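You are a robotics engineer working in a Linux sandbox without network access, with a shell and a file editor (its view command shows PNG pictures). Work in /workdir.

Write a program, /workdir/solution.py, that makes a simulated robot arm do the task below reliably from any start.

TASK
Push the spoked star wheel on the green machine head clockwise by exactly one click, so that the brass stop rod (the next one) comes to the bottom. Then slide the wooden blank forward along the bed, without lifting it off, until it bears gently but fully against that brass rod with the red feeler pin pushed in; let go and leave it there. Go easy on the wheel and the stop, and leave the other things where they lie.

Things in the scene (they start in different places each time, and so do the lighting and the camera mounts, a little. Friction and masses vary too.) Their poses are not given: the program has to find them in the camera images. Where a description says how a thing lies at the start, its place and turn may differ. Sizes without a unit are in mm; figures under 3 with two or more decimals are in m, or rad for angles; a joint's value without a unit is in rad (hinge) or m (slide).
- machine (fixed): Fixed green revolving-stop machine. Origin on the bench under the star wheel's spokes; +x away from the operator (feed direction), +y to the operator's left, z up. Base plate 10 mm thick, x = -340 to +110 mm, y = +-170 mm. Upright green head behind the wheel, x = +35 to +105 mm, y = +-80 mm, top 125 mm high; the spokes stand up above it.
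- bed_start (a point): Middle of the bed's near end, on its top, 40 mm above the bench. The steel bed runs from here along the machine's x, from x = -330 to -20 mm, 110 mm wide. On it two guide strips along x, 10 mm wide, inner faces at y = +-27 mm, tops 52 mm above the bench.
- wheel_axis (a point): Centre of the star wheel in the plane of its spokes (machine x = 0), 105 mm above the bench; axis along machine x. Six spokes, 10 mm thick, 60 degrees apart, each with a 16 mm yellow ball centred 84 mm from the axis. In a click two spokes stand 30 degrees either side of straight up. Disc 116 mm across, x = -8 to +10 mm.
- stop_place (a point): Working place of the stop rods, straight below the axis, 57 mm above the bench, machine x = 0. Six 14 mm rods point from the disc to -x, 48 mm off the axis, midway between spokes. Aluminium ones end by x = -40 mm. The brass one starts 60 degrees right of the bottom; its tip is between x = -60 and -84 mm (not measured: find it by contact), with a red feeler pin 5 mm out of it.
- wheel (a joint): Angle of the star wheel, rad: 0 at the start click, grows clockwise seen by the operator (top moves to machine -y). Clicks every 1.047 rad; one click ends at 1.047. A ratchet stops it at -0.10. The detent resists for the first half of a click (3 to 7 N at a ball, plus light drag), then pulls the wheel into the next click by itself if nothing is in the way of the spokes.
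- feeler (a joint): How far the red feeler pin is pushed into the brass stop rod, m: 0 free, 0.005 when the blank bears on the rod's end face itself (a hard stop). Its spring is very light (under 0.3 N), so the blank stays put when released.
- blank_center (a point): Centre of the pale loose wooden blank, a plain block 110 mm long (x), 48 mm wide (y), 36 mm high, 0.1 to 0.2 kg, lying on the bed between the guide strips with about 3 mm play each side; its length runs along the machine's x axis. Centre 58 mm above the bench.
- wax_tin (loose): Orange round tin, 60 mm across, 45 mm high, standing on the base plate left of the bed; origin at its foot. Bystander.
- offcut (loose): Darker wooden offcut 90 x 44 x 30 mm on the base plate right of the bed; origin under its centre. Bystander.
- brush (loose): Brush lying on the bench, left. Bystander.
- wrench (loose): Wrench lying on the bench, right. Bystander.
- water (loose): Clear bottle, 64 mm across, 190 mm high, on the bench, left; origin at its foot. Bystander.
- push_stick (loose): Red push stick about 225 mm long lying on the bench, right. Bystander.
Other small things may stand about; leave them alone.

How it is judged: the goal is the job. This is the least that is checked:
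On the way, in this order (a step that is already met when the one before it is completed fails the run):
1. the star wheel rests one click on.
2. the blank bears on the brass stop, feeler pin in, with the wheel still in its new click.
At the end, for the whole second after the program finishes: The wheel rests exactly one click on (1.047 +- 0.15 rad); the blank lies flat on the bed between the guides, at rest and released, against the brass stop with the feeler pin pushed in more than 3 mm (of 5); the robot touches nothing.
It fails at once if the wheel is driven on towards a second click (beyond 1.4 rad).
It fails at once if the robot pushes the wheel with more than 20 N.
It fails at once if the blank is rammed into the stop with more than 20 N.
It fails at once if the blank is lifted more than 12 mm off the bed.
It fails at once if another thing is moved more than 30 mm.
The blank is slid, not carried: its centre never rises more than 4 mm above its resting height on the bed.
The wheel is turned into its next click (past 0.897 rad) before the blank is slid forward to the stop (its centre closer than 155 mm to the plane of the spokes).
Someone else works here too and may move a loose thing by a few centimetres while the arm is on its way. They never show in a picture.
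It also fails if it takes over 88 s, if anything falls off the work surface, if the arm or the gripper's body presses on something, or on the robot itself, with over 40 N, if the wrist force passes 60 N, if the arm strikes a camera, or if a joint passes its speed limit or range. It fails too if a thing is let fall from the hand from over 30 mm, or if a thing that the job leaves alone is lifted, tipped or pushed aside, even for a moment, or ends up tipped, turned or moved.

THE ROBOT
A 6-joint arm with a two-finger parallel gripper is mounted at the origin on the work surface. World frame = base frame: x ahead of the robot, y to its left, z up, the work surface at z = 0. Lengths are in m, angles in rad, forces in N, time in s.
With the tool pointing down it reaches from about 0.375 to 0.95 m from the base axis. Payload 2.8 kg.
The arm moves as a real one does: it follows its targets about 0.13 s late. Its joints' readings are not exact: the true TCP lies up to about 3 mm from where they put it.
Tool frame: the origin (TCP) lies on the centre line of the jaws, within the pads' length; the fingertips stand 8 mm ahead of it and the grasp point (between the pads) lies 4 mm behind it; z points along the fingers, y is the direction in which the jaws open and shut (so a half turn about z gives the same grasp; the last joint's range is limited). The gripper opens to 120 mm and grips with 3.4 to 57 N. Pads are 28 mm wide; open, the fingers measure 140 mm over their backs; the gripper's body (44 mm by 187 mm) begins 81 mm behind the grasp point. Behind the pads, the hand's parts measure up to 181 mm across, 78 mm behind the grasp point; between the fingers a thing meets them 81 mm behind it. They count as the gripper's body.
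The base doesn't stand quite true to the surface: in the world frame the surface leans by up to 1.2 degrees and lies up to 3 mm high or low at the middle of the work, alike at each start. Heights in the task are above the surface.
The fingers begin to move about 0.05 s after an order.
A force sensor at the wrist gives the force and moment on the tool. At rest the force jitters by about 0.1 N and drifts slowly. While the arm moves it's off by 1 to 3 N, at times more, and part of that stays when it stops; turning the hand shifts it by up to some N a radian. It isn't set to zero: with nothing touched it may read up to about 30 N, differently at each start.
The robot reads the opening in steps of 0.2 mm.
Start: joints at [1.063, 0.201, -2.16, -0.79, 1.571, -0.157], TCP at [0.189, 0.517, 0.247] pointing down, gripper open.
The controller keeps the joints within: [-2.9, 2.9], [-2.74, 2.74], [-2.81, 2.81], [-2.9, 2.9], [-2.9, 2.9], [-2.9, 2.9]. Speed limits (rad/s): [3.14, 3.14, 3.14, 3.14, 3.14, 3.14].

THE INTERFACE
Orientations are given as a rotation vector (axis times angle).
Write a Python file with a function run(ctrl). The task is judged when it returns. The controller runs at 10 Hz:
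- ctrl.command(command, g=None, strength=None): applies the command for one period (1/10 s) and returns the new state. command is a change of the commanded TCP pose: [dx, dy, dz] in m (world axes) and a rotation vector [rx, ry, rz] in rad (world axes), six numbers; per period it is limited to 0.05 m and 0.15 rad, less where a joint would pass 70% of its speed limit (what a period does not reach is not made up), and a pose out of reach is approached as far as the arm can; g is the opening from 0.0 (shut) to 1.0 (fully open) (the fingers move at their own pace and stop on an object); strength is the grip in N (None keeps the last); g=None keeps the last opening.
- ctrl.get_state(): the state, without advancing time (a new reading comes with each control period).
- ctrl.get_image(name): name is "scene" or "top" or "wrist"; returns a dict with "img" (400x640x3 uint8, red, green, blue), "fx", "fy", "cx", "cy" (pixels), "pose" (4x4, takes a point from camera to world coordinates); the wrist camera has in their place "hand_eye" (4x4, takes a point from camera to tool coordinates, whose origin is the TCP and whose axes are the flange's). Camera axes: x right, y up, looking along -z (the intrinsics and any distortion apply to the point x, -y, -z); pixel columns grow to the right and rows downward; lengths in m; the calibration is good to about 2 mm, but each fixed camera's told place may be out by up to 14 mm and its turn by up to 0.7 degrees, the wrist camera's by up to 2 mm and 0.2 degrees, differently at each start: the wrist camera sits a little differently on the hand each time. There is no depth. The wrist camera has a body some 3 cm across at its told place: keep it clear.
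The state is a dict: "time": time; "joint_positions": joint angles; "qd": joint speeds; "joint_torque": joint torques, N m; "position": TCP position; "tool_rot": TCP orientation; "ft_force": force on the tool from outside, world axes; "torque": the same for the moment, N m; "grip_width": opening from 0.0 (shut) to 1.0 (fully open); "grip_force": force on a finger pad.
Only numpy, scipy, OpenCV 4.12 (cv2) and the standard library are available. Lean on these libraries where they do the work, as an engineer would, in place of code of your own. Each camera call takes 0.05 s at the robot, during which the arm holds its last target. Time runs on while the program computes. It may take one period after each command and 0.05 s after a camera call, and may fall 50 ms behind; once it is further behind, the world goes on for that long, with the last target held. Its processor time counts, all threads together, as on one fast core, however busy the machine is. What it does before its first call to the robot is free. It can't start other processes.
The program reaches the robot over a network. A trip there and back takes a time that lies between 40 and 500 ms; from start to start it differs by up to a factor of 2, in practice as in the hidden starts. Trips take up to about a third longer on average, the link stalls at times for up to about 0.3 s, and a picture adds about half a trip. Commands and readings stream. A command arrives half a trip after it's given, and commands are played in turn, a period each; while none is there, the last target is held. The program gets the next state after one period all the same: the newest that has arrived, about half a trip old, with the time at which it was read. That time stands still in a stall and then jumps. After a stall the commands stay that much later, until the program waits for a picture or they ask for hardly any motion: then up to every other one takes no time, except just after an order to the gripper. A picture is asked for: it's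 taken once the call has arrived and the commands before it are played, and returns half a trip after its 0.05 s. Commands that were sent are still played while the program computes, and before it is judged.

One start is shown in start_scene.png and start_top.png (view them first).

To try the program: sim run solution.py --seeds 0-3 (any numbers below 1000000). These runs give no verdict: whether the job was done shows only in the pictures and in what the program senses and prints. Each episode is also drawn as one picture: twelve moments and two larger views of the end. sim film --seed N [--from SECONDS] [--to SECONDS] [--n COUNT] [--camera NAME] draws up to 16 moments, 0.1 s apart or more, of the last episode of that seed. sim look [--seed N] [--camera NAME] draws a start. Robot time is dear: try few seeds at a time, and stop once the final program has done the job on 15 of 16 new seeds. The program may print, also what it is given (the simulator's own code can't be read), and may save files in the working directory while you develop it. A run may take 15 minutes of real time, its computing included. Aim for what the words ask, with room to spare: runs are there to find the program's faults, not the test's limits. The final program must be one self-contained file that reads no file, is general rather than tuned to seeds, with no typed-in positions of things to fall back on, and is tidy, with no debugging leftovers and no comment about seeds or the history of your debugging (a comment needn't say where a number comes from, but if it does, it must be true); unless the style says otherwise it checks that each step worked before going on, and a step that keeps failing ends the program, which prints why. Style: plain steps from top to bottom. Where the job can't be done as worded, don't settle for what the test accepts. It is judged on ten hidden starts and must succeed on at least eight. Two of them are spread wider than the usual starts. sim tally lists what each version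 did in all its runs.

View /workdir/start_scene.png

View /workdir/start_top.png

```bash
cd /workdir; ls -la; sim --help; sim run --help; sim film --help; sim look --help; nproc; python3 -c "import numpy, scipy, cv2; print(numpy.__version__, scipy.__version__)"
```

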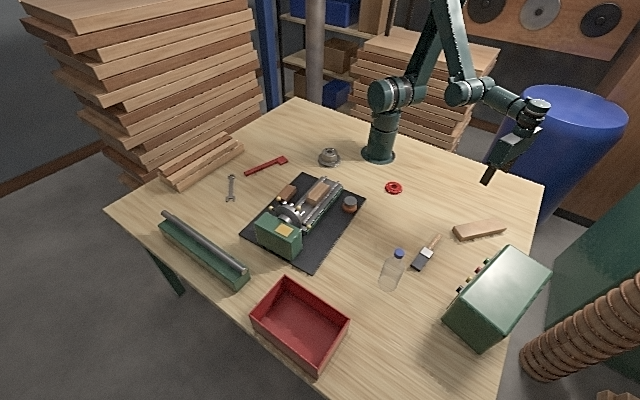

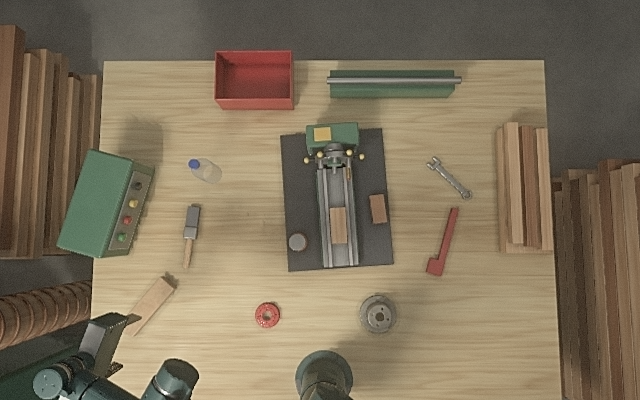

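```text
total 808
drwxr-xr-x  3 agent agent   4096 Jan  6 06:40 .
drwxr-xr-x 23 root  root    4096 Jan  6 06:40 ..
drwxr-xr-x  2 agent agent   4096 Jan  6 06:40 pics
-rw-r--r--  1 agent agent 430415 Jan  1  1970 start_scene.png
-rw-r--r--  1 agent agent 377441 Jan  1  1970 start_top.png
usage: sim [-h] {run,look,film,tally} ...

positional arguments:
  {run,look,film,tally}

options:
  -h, --help            show this help message and exit
usage: sim run [-h] [--seeds SEEDS] [--film] program

positional arguments:
  program

options:
  -h, --help     show this help message and exit
  --seeds SEEDS
  --film
usage: sim film [-h] [--seed SEED] [--from START] [--to STOP] [--n N]
                [--camera CAMERA]

options:
  -h, --help       show this help message and exit
  --seed SEED
  --from START
  --to STOP
  --n N
  --camera CAMERA
usage: sim look [-h] [--seed SEED] [--camera CAMERA]

options:
  -h, --help       show this help message and exit
  --seed SEED
  --camera CAMERA
4
2.3.5 1.16.1
```

```bash
cd /workdir; mkdir -p d; cat > cap.py <<'E'
import numpy as np, cv2, pickle, time
def run(ctrl):
    s=ctrl.get_state(); print(s)
    out={}
    for n in ("top","scene","wrist"):
        im=ctrl.get_image(n); out[n]=im
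        print(n,{k:v for k,v in im.items() if k!="img"}, ctrl.get_state()["time"])
    out['s']=s
    pickle.dump(out,open("d/cap_%d.pkl"%int(time.time()*1000),"wb"))
E
sim run cap.py --seeds 0-0; ls -R d pics; for s in 1 2 3 4 5 6; do sim look --seed $s --camera top; done
```

```text
seed 0: ran (1.77 s)
  peaks (forces smoothed over 0.04 s; joint_speed as a share of its limit): {'wrist_N': 0.25, 'joint_speed': 0.0}
  printed:
    {'time': 0.0, 'joint_positions': array([ 1.06271828,  0.20095007, -2.16699679, -0.78566086,  1.57087916,
           -0.15742674]), 'qd': array([ 9.50460145e-05,  4.42933836e-04, -1.37443744e-03,  2.17421598e-03,
           -9.29319514e-04, -1.50764294e-04]), 'joint_torque': array([-6.46946462e-01, -4.09940242e+01,  1.53485686e+01, -3.85672537e+00,
           -2.17503423e-02,  2.10571898e-02]), 'position': array([0.1867825 , 0.51271962, 0.24243471]), 'tool_rot': array([ 2.57077814,  1.7970419 , -0.01626159]), 'ft_force': array([ 2.61176873,  4.86551605, -8.13989598]), 'torque': array([ 0.12317341, -0.15527281, -0.0522504 ]), 'grip_force': 0.0, 'grip_width': 1.0005662891405729}
    top {'fx': 383.17157648443424, 'fy': 383.17157648443424, 'cx': 324.67766562031807, 'cy': 200.78207962869766, 'pose': array([[-1.30253930e-02,  9.97680531e-01, -6.68124088e-02,
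             4.84371952e-01],
           [-9.99915014e-01, -1.30330834e-02,  3.20785298e-04,
             9.39054004e-04],
           [-5.50730450e-04,  6.68109091e-02,  9.97765503e-01,
             1.22701287e+00],
           [ 0.00000000e+00,  0.00000000e+00,  0.00000000e+00,
             1.00000000e+00]])} 0.1083
    scene {'fx': 287.74796900632583, 'fy': 287.74796900632583, 'cx': 315.16825542416785, 'cy': 203.42539551202503, 'pose': array([[-0.55355295, -0.58748137,  0.59029211,  1.20548443],
           [ 0.83238666, -0.41298836,  0.36955792,  0.43615886],
           [ 0.02667537,  0.69592115,  0.71762258,  0.89628224],
           [ 0.        ,  0.        ,  0.        ,  1.        ]])} 0.2583
    wrist {'fx': 342.13095964828034, 'fy': 342.13095964828034, 'cx': 312.3381776841063, 'cy': 197.3276749662783, 'hand_eye': array([[ 6.44751067e-04,  9.63570579e-01,  2.67453405e-01,
             7.51996368e-02],
           [ 9.99999727e-01, -7.17910060e-04,  1.75754434e-04,
            -1.03368194e-02],
           [ 3.61359292e-04,  2.67453218e-01, -9.63570779e-01,
            -1.54043536e-01],
           [ 0.00000000e+00,  0.00000000e+00,  0.00000000e+00,
             1.00000000e+00]])} 0.4333
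1 run
d:
cap_1799217720219.pkl

pics:
picture: /workdir/pics/look_1.png
picture: /workdir/pics/look_2.png
picture: /workdir/pics/look_3.png
picture: /workdir/pics/look_4.png
picture: /workdir/pics/look_5.png
picture: /workdir/pics/look_6.png
```

```bash
cd /workdir; python3 -c "
import cv2,numpy as np,pickle,glob
ims=[cv2.imread('pics/look_%d.png'%i) for i in range(1,7)]
print(ims[0].shape)
cv2.imwrite('d/m.png',np.vstack([np.hstack(ims[i:i+2]) for i in (0,2,4)]))
o=pickle.load(open(glob.glob('d/cap*')[0],'rb'))
t=o['top']['img'][...,::-1]
cv2.imwrite('d/z.png',np.hstack([cv2.resize(t[100:300,240:440],None,fx=4,fy=4,interpolation=cv2.INTER_CUBIC),cv2.resize(o['scene']['img'][130:330,200:400,::-1],None,fx=4,fy=4,interpolation=cv2.INTER_CUBIC)]))
cv2.imwrite('d/w.png',o['wrist']['img'][...,::-1])
"
```

View /workdir/d/m.png

View /workdir/d/z.png

View /workdir/d/w.png

```text
(400, 640, 3)
```

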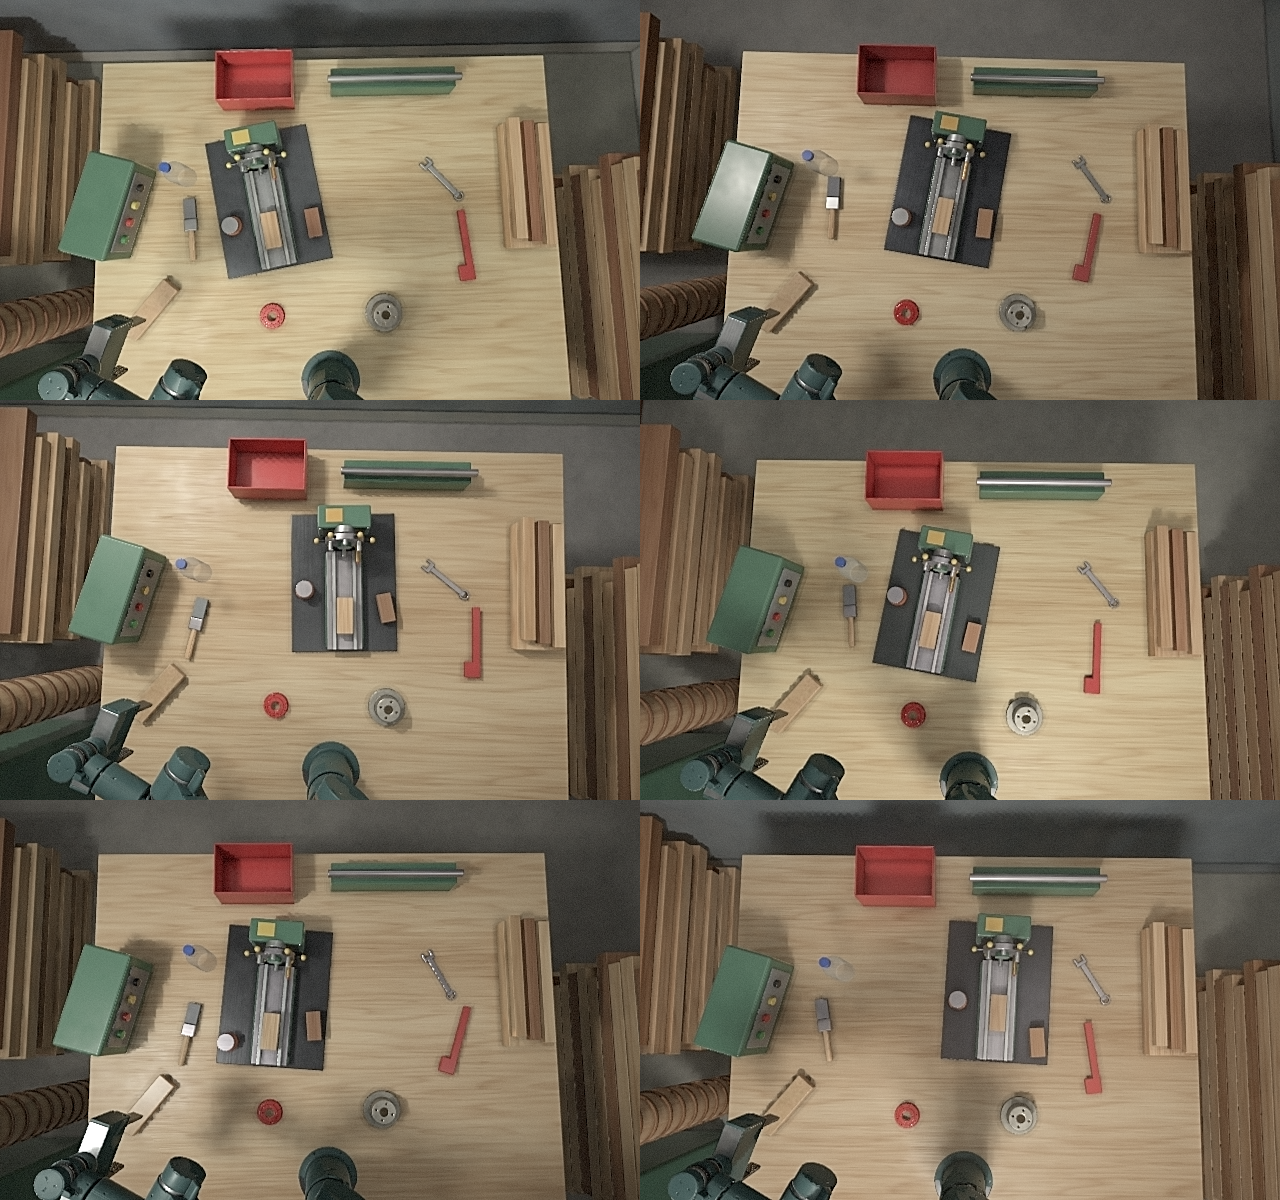

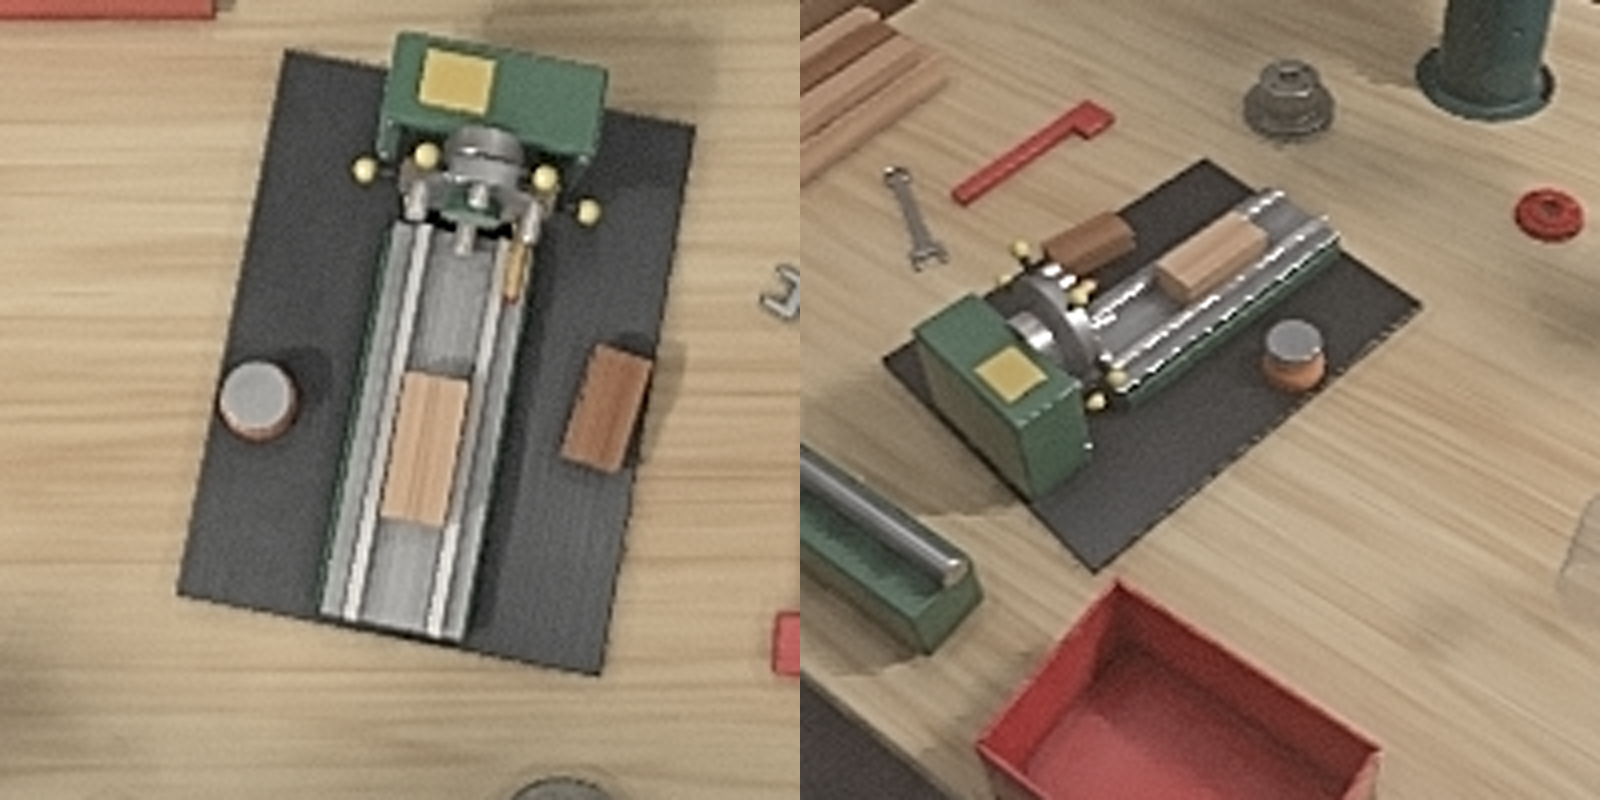

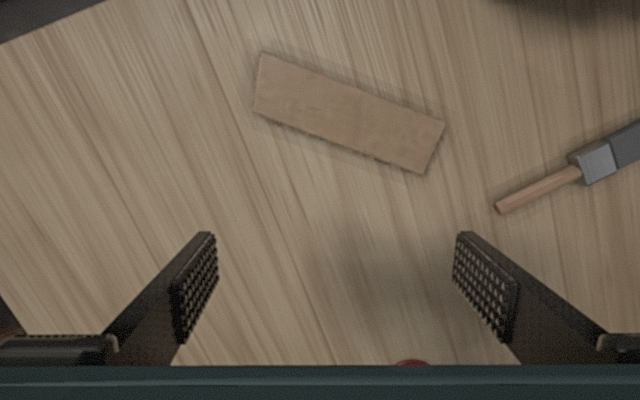

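```bash
cd /workdir; for s in 7 8 9 10 11 12 13 14 15 16 17 18; do sim look --seed $s --camera top >/dev/null; done; cat > t1.py <<'E'
import cv2,numpy as np
T=[]
for i in range(1,19):
    im=cv2.imread('pics/look_%d.png'%i)
    f=im.astype(np.float32)
    yel=np.minimum(f[...,2],f[...,1])-f[...,0]-0.5*abs(f[...,2]-f[...,1])
    d=cv2.GaussianBlur(yel,(0,0),1.5)-cv2.GaussianBlur(yel,(0,0),4)
    pk=(d==cv2.dilate(d,np.ones((7,7))))&(d>8)
    ys,xs=np.nonzero(pk); o=np.argsort(-d[ys,xs])[:10]
    print(i,[(int(xs[k]),int(ys[k]),int(d[ys[k],xs[k]])) for k in o])
    T.append(im[80:300,180:460])
cv2.imwrite('d/m.png',np.vstack([np.hstack(T[i:i+6]) for i in (0,6,12)]))
E
python3 t1.py
```

View /workdir/d/m.png

```text
1 [(237, 157, 26), (272, 316, 24), (266, 151, 24), (283, 154, 23), (228, 165, 22), (134, 205, 21), (235, 142, 21), (247, 139, 19), (461, 260, 12), (98, 262, 12)]
2 [(266, 313, 21), (329, 146, 16), (300, 140, 15), (287, 144, 14), (302, 126, 13), (342, 154, 12), (315, 128, 11), (440, 261, 9), (140, 392, 9), (324, 174, 8)]
3 [(275, 306, 22), (330, 134, 17), (360, 134, 17), (99, 399, 17), (327, 119, 16), (341, 119, 15), (316, 140, 14), (372, 140, 14), (151, 382, 12), (468, 257, 11)]
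4 [(285, 156, 18), (272, 315, 18), (314, 161, 18), (142, 200, 16), (328, 169, 16), (288, 140, 14), (449, 272, 13), (301, 142, 13), (274, 159, 13), (222, 64, 10)]
5 [(259, 132, 20), (272, 133, 18), (257, 148, 18), (269, 312, 17), (287, 151, 16), (260, 125, 16), (303, 157, 15), (246, 153, 14), (131, 199, 12), (98, 145, 10)]
6 [(266, 315, 20), (349, 144, 17), (380, 146, 16), (390, 152, 15), (131, 201, 15), (334, 149, 14), (347, 128, 12), (360, 128, 11), (361, 122, 11), (347, 121, 9)]
7 [(261, 143, 19), (272, 314, 18), (307, 154, 17), (290, 147, 17), (140, 194, 16), (251, 147, 16), (264, 128, 14), (278, 129, 12), (443, 262, 12), (141, 390, 10)]
8 [(331, 138, 21), (301, 141, 21), (263, 312, 21), (128, 194, 20), (344, 143, 18), (288, 148, 17), (298, 125, 15), (310, 124, 14), (297, 118, 12), (310, 117, 12)]
9 [(272, 316, 18), (361, 144, 15), (397, 155, 15), (368, 159, 14), (351, 166, 14), (374, 142, 13), (407, 159, 12), (102, 152, 10), (135, 205, 10), (394, 181, 9)]
10 [(352, 139, 20), (382, 144, 19), (132, 188, 17), (392, 151, 17), (337, 142, 17), (353, 123, 16), (265, 303, 15), (89, 399, 14), (365, 124, 14), (366, 118, 14)]
11 [(283, 155, 24), (312, 160, 23), (327, 167, 22), (273, 158, 20), (143, 203, 20), (276, 315, 16), (287, 140, 16), (300, 141, 13), (453, 247, 13), (197, 191, 10)]
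12 [(266, 314, 22), (131, 198, 21), (254, 153, 20), (300, 164, 20), (284, 158, 19), (257, 137, 15), (243, 157, 15), (270, 139, 15), (81, 366, 11), (440, 267, 10)]
13 [(273, 311, 17), (241, 154, 15), (270, 157, 14), (288, 162, 14), (244, 138, 13), (232, 158, 12), (257, 139, 12), (137, 201, 9), (273, 182, 9), (71, 399, 8)]
14 [(265, 306, 21), (333, 144, 17), (363, 140, 17), (131, 189, 14), (318, 151, 14), (375, 144, 12), (328, 129, 12), (445, 248, 11), (341, 127, 10), (80, 355, 9)]
15 [(304, 137, 20), (333, 142, 19), (142, 193, 19), (273, 309, 19), (292, 140, 18), (346, 151, 17), (307, 122, 16), (319, 124, 14), (92, 399, 12), (92, 353, 11)]
16 [(277, 319, 24), (316, 150, 23), (143, 208, 22), (346, 151, 21), (303, 155, 19), (359, 157, 19), (315, 135, 16), (328, 135, 15), (344, 178, 13), (94, 370, 11)]
17 [(332, 140, 17), (363, 142, 16), (318, 145, 16), (274, 310, 14), (374, 149, 14), (331, 124, 14), (344, 125, 13), (139, 194, 12), (345, 118, 11), (463, 265, 9)]
18 [(273, 304, 23), (279, 142, 19), (102, 399, 18), (308, 147, 17), (142, 189, 17), (284, 126, 16), (269, 145, 16), (296, 128, 16), (323, 155, 15), (95, 395, 15)]
```

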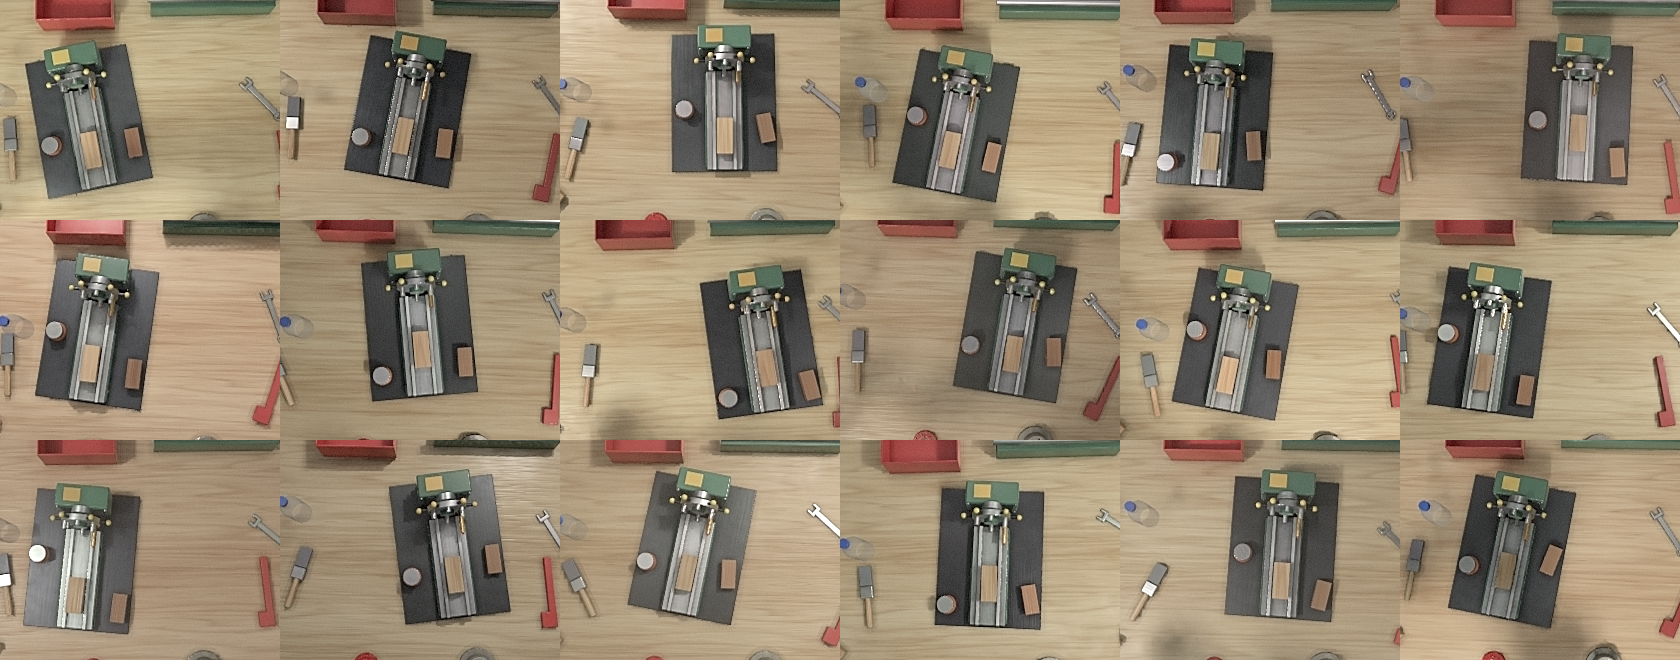

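```bash
cd /workdir; cat > lib.py <<'E'
import itertools
import cv2
import numpy as np
from scipy.optimize import least_squares
from scipy.spatial.transform import Rotation as Rot

AXIS_Z=0.105; BALL_ORBIT=0.084
def ball(a): return np.array([0,-BALL_ORBIT*np.sin(a),AXIS_Z+BALL_ORBIT*np.cos(a)])
BALLS=np.array([ball(a) for a in np.radians([-90,-30,30,90])])
def frame(R,p):
    T=np.eye(4);T[:3,:3]=R;T[:3,3]=p;return T
def apply(T,p): return np.asarray(p)@T[:3,:3].T+T[:3,3]
class View:
    def __init__(s,shot,pose):
        s.img=shot['img'];s.pose=pose;s.f=np.array([shot['fx'],shot['fy']]);s.c=np.array([shot['cx'],shot['cy']])
    def project(s,p):
        q=apply(np.linalg.inv(s.pose),p)
        return s.c+s.f*q[...,:2]*[1,-1]/-q[...,2:]
    def on_plane(s,uv,z,M=np.eye(4)):
        T=np.linalg.inv(M)@s.pose
        d=np.append((np.asarray(uv)-s.c)/s.f*[1,-1],-1)@T[:3,:3].T
        return T[:3,3]+d*(z-T[2,3])/d[2]
def yellowness(img):
    r,g,b=np.moveaxis(img.astype(np.float32),2,0)
    return np.minimum(r,g)-b-0.5*abs(r-g)
def coarse(v):
    y=yellowness(v.img)
    d=cv2.GaussianBlur(y,(0,0),1.5)-cv2.GaussianBlur(y,(0,0),4)
    ys,xs=np.nonzero((d==cv2.dilate(d,np.ones((7,7))))&(d>4))
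    pk=np.c_[xs,ys][np.argsort(-d[ys,xs])[:40]]
    P=[v.on_plane(p,AXIS_Z) for p in pk]
    best=(0,None)
    ds=cv2.dilate(d,np.ones((3,3)))
    for l,r in itertools.permutations(P,2):
        a=l-r
        if abs(np.linalg.norm(a)-0.168)>0.012 or a[1]<0: continue
        M=frame(Rot.from_euler('z',np.arctan2(-a[0],a[1])).as_matrix(),(l+r)/2*[1,1,0])
        uv=v.project(apply(M,BALLS)).astype(np.float32)
        sc=cv2.remap(ds,uv[None],None,cv2.INTER_LINEAR).min()
        if sc>best[0]: best=(sc,M)
    return best
class Arm:
    def __init__(s,ctrl):
        s.ctrl=ctrl;s.st=ctrl.get_state();s.p=s.st['position'].copy();s.R=Rot.from_rotvec(s.st['tool_rot']);s.log=[]
    def step(s,p=None,R=None,**k):
        p=s.p if p is None else p;R=s.R if R is None else R
        s.st=s.ctrl.command(np.r_[p-s.p,(R*s.R.inv()).as_rotvec()],**k);s.p=np.array(p);s.R=R
        s.log.append((s.p.copy(),s.st))
    def move(s,p,R=None,speed=0.25,**k):
        R=s.R if R is None else R
        p0,R0=s.p,s.R;w=(R*R0.inv()).as_rotvec()
        n=int(np.ceil(15*max(np.linalg.norm(p-p0)/speed,np.linalg.norm(w)/0.9,0.2)))
        for i in range(1,n+1):
            u=i/n;u=u*u*(3-2*u)
            s.step(p0+u*(p-p0),Rot.from_rotvec(u*w)*R0,**k)
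    def wait(s,n,**k):
        for i in range(n): s.step(**k)
    def look(s):
        s.wait(5)
        sh=s.ctrl.get_image('wrist');s.wait(1)
        st=s.st
        return View(sh,frame(Rot.from_rotvec(st['tool_rot']).as_matrix(),st['position'])@sh['hand_eye'])
def tool(M,pitch=0):
    return Rot.from_matrix(M[:3,:3])*Rot.from_euler('y',-pitch)*Rot.from_euler('x',np.pi)
E
cat lib.py > ex1.py; cat >> ex1.py <<'E'
import pickle,time
def run(ctrl):
    sh=ctrl.get_image('top');top=View(sh,sh['pose']);sc,M=coarse(top);print(sc,M)
    a=Arm(ctrl);V=[]
    a.move(a.p+[0,0,0.07],g=0)
    for p,pitch in [((-0.13,0,0.26),0),((-0.05,0,0.26),0),((-0.1,0.06,0.26),0),((-0.2,0,0.2),0.26),((-0.26,0,0.14),0),((-0.30,0,0.12),0.26),((-0.15,0,0.12),0)]:
        a.move(apply(M,p),tool(M,pitch));v=a.look();V.append(v.__dict__)
        print(a.st['time'],np.round((a.st['position']-a.p)*1e3,1),np.round((Rot.from_rotvec(a.st['tool_rot'])*a.R.inv()).as_rotvec(),4),a.st['ft_force'].round(1),a.st['joint_positions'].round(2))
    a.move(apply(M,(-0.25,0,0.12)));a.wait(10)
    n0=len(a.log)
    for v,n in((0.01,20),(0.001,40),(0,15),(0.0005,30),(0,15)):
        for i in range(n): a.step(a.p+M[:3,0]*v*0.1)
    pickle.dump(dict(V=V,M=M,top=top.__dict__,log=a.log,n0=n0),open('d/ex1_%d.pkl'%time.time(),'wb'))
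E
sim run ex1.py --seeds 0-0; python3 -c "
import pickle,glob,cv2,numpy as np
o=pickle.load(open(sorted(glob.glob('d/ex1_*'))[-1],'rb'))
I=[v['img'][...,::-1] for v in o['V']];I.append(I[0]*0)
cv2.imwrite('d/m.png',np.vstack([np.hstack(I[i:i+2]) for i in (0,2,4,6)]))
for p,s in o['log'][o['n0']-3::2]: print(round(s['time'],2),(p*1e3).round(2),((s['position']-p)*1e3).round(2),s['ft_force'].round(2))
"
```

View /workdir/d/m.png

```text
seed 0: ran (29.57 s, 0.38 s of it while the program computed)
  peaks (forces smoothed over 0.04 s; joint_speed as a share of its limit): {'wrist_N': 1.84, 'joint_speed': 0.68}
  printed:
    18.421146 [[ 0.97812746  0.20800641  0.          0.71636714]
     [-0.20800641  0.97812746 -0.         -0.10306022]
     [-0.          0.          1.          0.        ]
     [ 0.          0.          0.          1.        ]]
    6.0417 [2.2 3.8 4.1] [-0.0042 -0.0106 -0.0001] [ 2.9  4.5 -8. ] [-0.27  0.26 -2.02 -0.72  1.57 -0.06]
    7.2833 [2.1 3.7 3.8] [-0.004  -0.0102 -0.0003] [ 2.9  4.7 -8. ] [-0.26  0.42 -1.79 -0.65  1.57 -0.05]
    8.5333 [2.2 3.6 4. ] [-0.0039 -0.0104 -0.0005] [ 2.9  4.6 -7.8] [-0.17  0.34 -1.91 -0.69  1.57  0.04]
    10.1333 [2.4 3.7 4.3] [-0.0045 -0.0111 -0.0008] [ 3.2  4.3 -7.8] [-0.28  0.35 -2.46 -1.51  1.59 -0.07]
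    11.4833 [2.3 3.8 3.9] [-0.0039 -0.0107 -0.0002] [ 2.7  4.6 -8.4] [-0.28  0.34 -2.48 -1.27  1.57 -0.07]
    12.725 [5.5 2.8 4.7] [-0.0009  0.0068 -0.0008] [ 2.9  4.8 -7.8] [-0.3   0.68 -2.72 -2.08  1.59 -0.09]
    14.475 [5.  3.1 4.3] [ 0.0001  0.0073 -0.    ] [ 2.8  4.4 -8. ] [-0.27  0.54 -2.16 -1.12  1.57 -0.06]
seed 0 drawn, picture: /workdir/pics/film_2_0.png
1 run
15.97 [471.84 -51.06 120.  ] [5.35 2.95 4.46] [ 2.9   4.9  -8.16]
16.18 [471.84 -51.06 120.  ] [5.3  2.94 4.48] [ 3.    4.66 -8.08]
16.36 [473.79 -51.47 120.  ] [3.33 3.37 4.48] [ 3.21  4.81 -8.12]
16.57 [475.75 -51.89 120.  ] [1.38 3.78 4.48] [ 2.76  4.75 -8.29]
16.77 [477.7  -52.31 120.  ] [3.96 2.87 6.72] [ 2.74  4.58 -8.  ]
16.98 [479.66 -52.72 120.  ] [3.81 2.8  5.88] [ 2.67  4.42 -8.12]
17.18 [481.62 -53.14 120.  ] [3.51 2.74 4.87] [ 2.81  4.65 -7.87]
17.37 [483.57 -53.55 120.  ] [3.33 2.62 4.59] [ 2.75  4.37 -8.18]
17.57 [485.53 -53.97 120.  ] [3.36 2.47 4.48] [ 2.38  4.36 -8.44]
17.77 [487.49 -54.39 120.  ] [3.26 2.35 4.48] [ 2.28  4.51 -8.33]
17.98 [489.44 -54.8  120.  ] [3.41 3.04 4.47] [ 2.54  4.87 -7.79]
18.18 [491.4  -55.22 120.  ] [3.44 3.3  4.47] [ 3.02  4.59 -8.3 ]
18.38 [491.59 -55.26 120.  ] [4.97 3.01 4.5 ] [ 2.76  4.53 -7.85]
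18.57 [491.79 -55.3  120.  ] [5.02 3.02 4.46] [ 2.78  4.42 -7.87]
18.77 [491.98 -55.34 120.  ] [5.   3.02 4.48] [ 2.65  4.31 -8.08]
18.98 [492.18 -55.39 120.  ] [4.99 3.02 4.47] [ 2.59  4.15 -8.14]
19.17 [492.38 -55.43 120.  ] [5.01 3.01 4.48] [ 3.1   4.47 -8.06]
19.38 [492.57 -55.47 120.  ] [5.01 3.02 4.48] [ 2.63  4.39 -8.21]
19.57 [492.77 -55.51 120.  ] [5.01 3.03 4.49] [ 2.93  4.22 -7.85]
19.77 [492.96 -55.55 120.  ] [5.05 3.14 4.49] [ 2.74  4.35 -7.96]
19.98 [493.16 -55.59 120.  ] [5.05 3.13 4.49] [ 2.88  4.23 -8.01]
20.18 [493.35 -55.63 120.  ] [5.05 3.12 4.48] [ 3.21  4.48 -7.68]
20.38 [493.55 -55.68 120.  ] [5.04 3.11 4.47] [ 2.89  4.33 -7.98]
20.57 [493.75 -55.72 120.  ] [5.04 3.09 4.48] [ 2.94  4.43 -8.04]
20.77 [493.94 -55.76 120.  ] [5.05 3.08 4.49] [ 2.91  4.54 -7.9 ]
20.98 [494.14 -55.8  120.  ] [5.03 3.07 4.48] [ 2.99  4.45 -8.12]
21.18 [494.33 -55.84 120.  ] [5.05 3.06 4.48] [ 2.72  4.46 -7.84]
21.38 [494.53 -55.88 120.  ] [5.09 3.42 4.49] [ 2.8   4.52 -7.61]
21.57 [494.72 -55.93 120.  ] [5.06 3.39 4.48] [ 3.13  4.87 -8.05]
21.77 [494.92 -55.97 120.  ] [5.08 3.37 4.48] [ 2.92  4.61 -8.11]
21.98 [495.11 -56.01 120.  ] [5.07 3.36 4.48] [ 2.92  4.72 -7.75]
22.15 [495.31 -56.05 120.  ] [5.05 3.35 4.49] [ 2.63  4.86 -8.11]
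22.38 [495.31 -56.05 120.  ] [5.27 3.28 4.48] [ 3.09  4.85 -7.97]
22.57 [495.31 -56.05 120.  ] [5.32 3.29 4.49] [ 3.    4.6  -7.92]
22.77 [495.31 -56.05 120.  ] [5.3  3.28 4.46] [ 2.92  4.66 -8.2 ]
22.98 [495.31 -56.05 120.  ] [5.34 3.27 4.49] [ 3.05  5.05 -7.91]
23.18 [495.31 -56.05 120.  ] [5.32 3.29 4.48] [ 2.79  4.76 -7.88]
23.38 [495.31 -56.05 120.  ] [5.32 3.28 4.48] [ 2.84  4.94 -8.15]
23.57 [495.31 -56.05 120.  ] [5.33 3.28 4.49] [ 2.83  4.83 -7.9 ]
23.77 [495.36 -56.06 120.  ] [5.28 3.29 4.48] [ 2.91  4.83 -7.91]
23.97 [495.46 -56.08 120.  ] [5.17 3.32 4.48] [ 2.81  4.87 -7.98]
24.06 [495.55 -56.1  120.  ] [5.09 3.32 4.49] [ 2.85  4.68 -8.06]
24.37 [495.65 -56.12 120.  ] [5.56 3.17 4.83] [ 2.9   4.75 -7.72]
24.57 [495.75 -56.14 120.  ] [5.32 3.25 4.62] [ 2.89  4.75 -7.97]
24.77 [495.85 -56.17 120.  ] [5.06 3.34 4.14] [ 2.51  4.84 -7.79]
24.98 [495.95 -56.19 120.  ] [5.   3.33 4.15] [ 2.98  4.53 -7.88]
25.17 [496.04 -56.21 120.  ] [4.88 3.35 4.11] [ 2.54  4.69 -8.36]
25.38 [496.14 -56.23 120.  ] [5.45 3.2  4.5 ] [ 2.82  4.59 -7.88]
25.57 [496.24 -56.25 120.  ] [5.34 3.2  4.5 ] [ 2.78  4.62 -7.83]
25.77 [496.34 -56.27 120.  ] [5.22 3.23 4.48] [ 2.91  4.75 -7.83]
25.97 [496.44 -56.29 120.  ] [4.78 3.21 4.21] [ 2.65  4.55 -7.66]
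26.18 [496.53 -56.31 120.  ] [5.35 3.04 4.59] [ 2.89  4.58 -8.07]
26.38 [496.63 -56.33 120.  ] [5.25 3.07 4.59] [ 3.03  4.44 -7.83]
26.57 [496.73 -56.35 120.  ] [5.18 3.07 4.62] [ 2.92  4.39 -7.93]
26.76 [496.78 -56.36 120.  ] [5.1 3.1 4.6] [ 2.77  4.21 -8.15]
26.92 [496.78 -56.36 120.  ] [5.58 2.96 4.86] [ 2.91  4.49 -8.08]
27.17 [496.78 -56.36 120.  ] [5.52 2.95 4.42] [ 2.91  4.38 -8.12]
27.38 [496.78 -56.36 120.  ] [5.47 2.99 4.36] [ 2.84  4.62 -8.15]
27.57 [496.78 -56.36 120.  ] [5.49 2.99 4.37] [ 3.03  4.7  -8.08]
27.77 [496.78 -56.36 120.  ] [5.49 2.98 4.38] [ 2.89  4.56 -8.2 ]
27.97 [496.78 -56.36 120.  ] [5.48 3.   4.36] [ 2.73  4.47 -8.28]
28.18 [496.78 -56.36 120.  ] [5.48 2.98 4.36] [ 2.93  4.49 -7.99]
```

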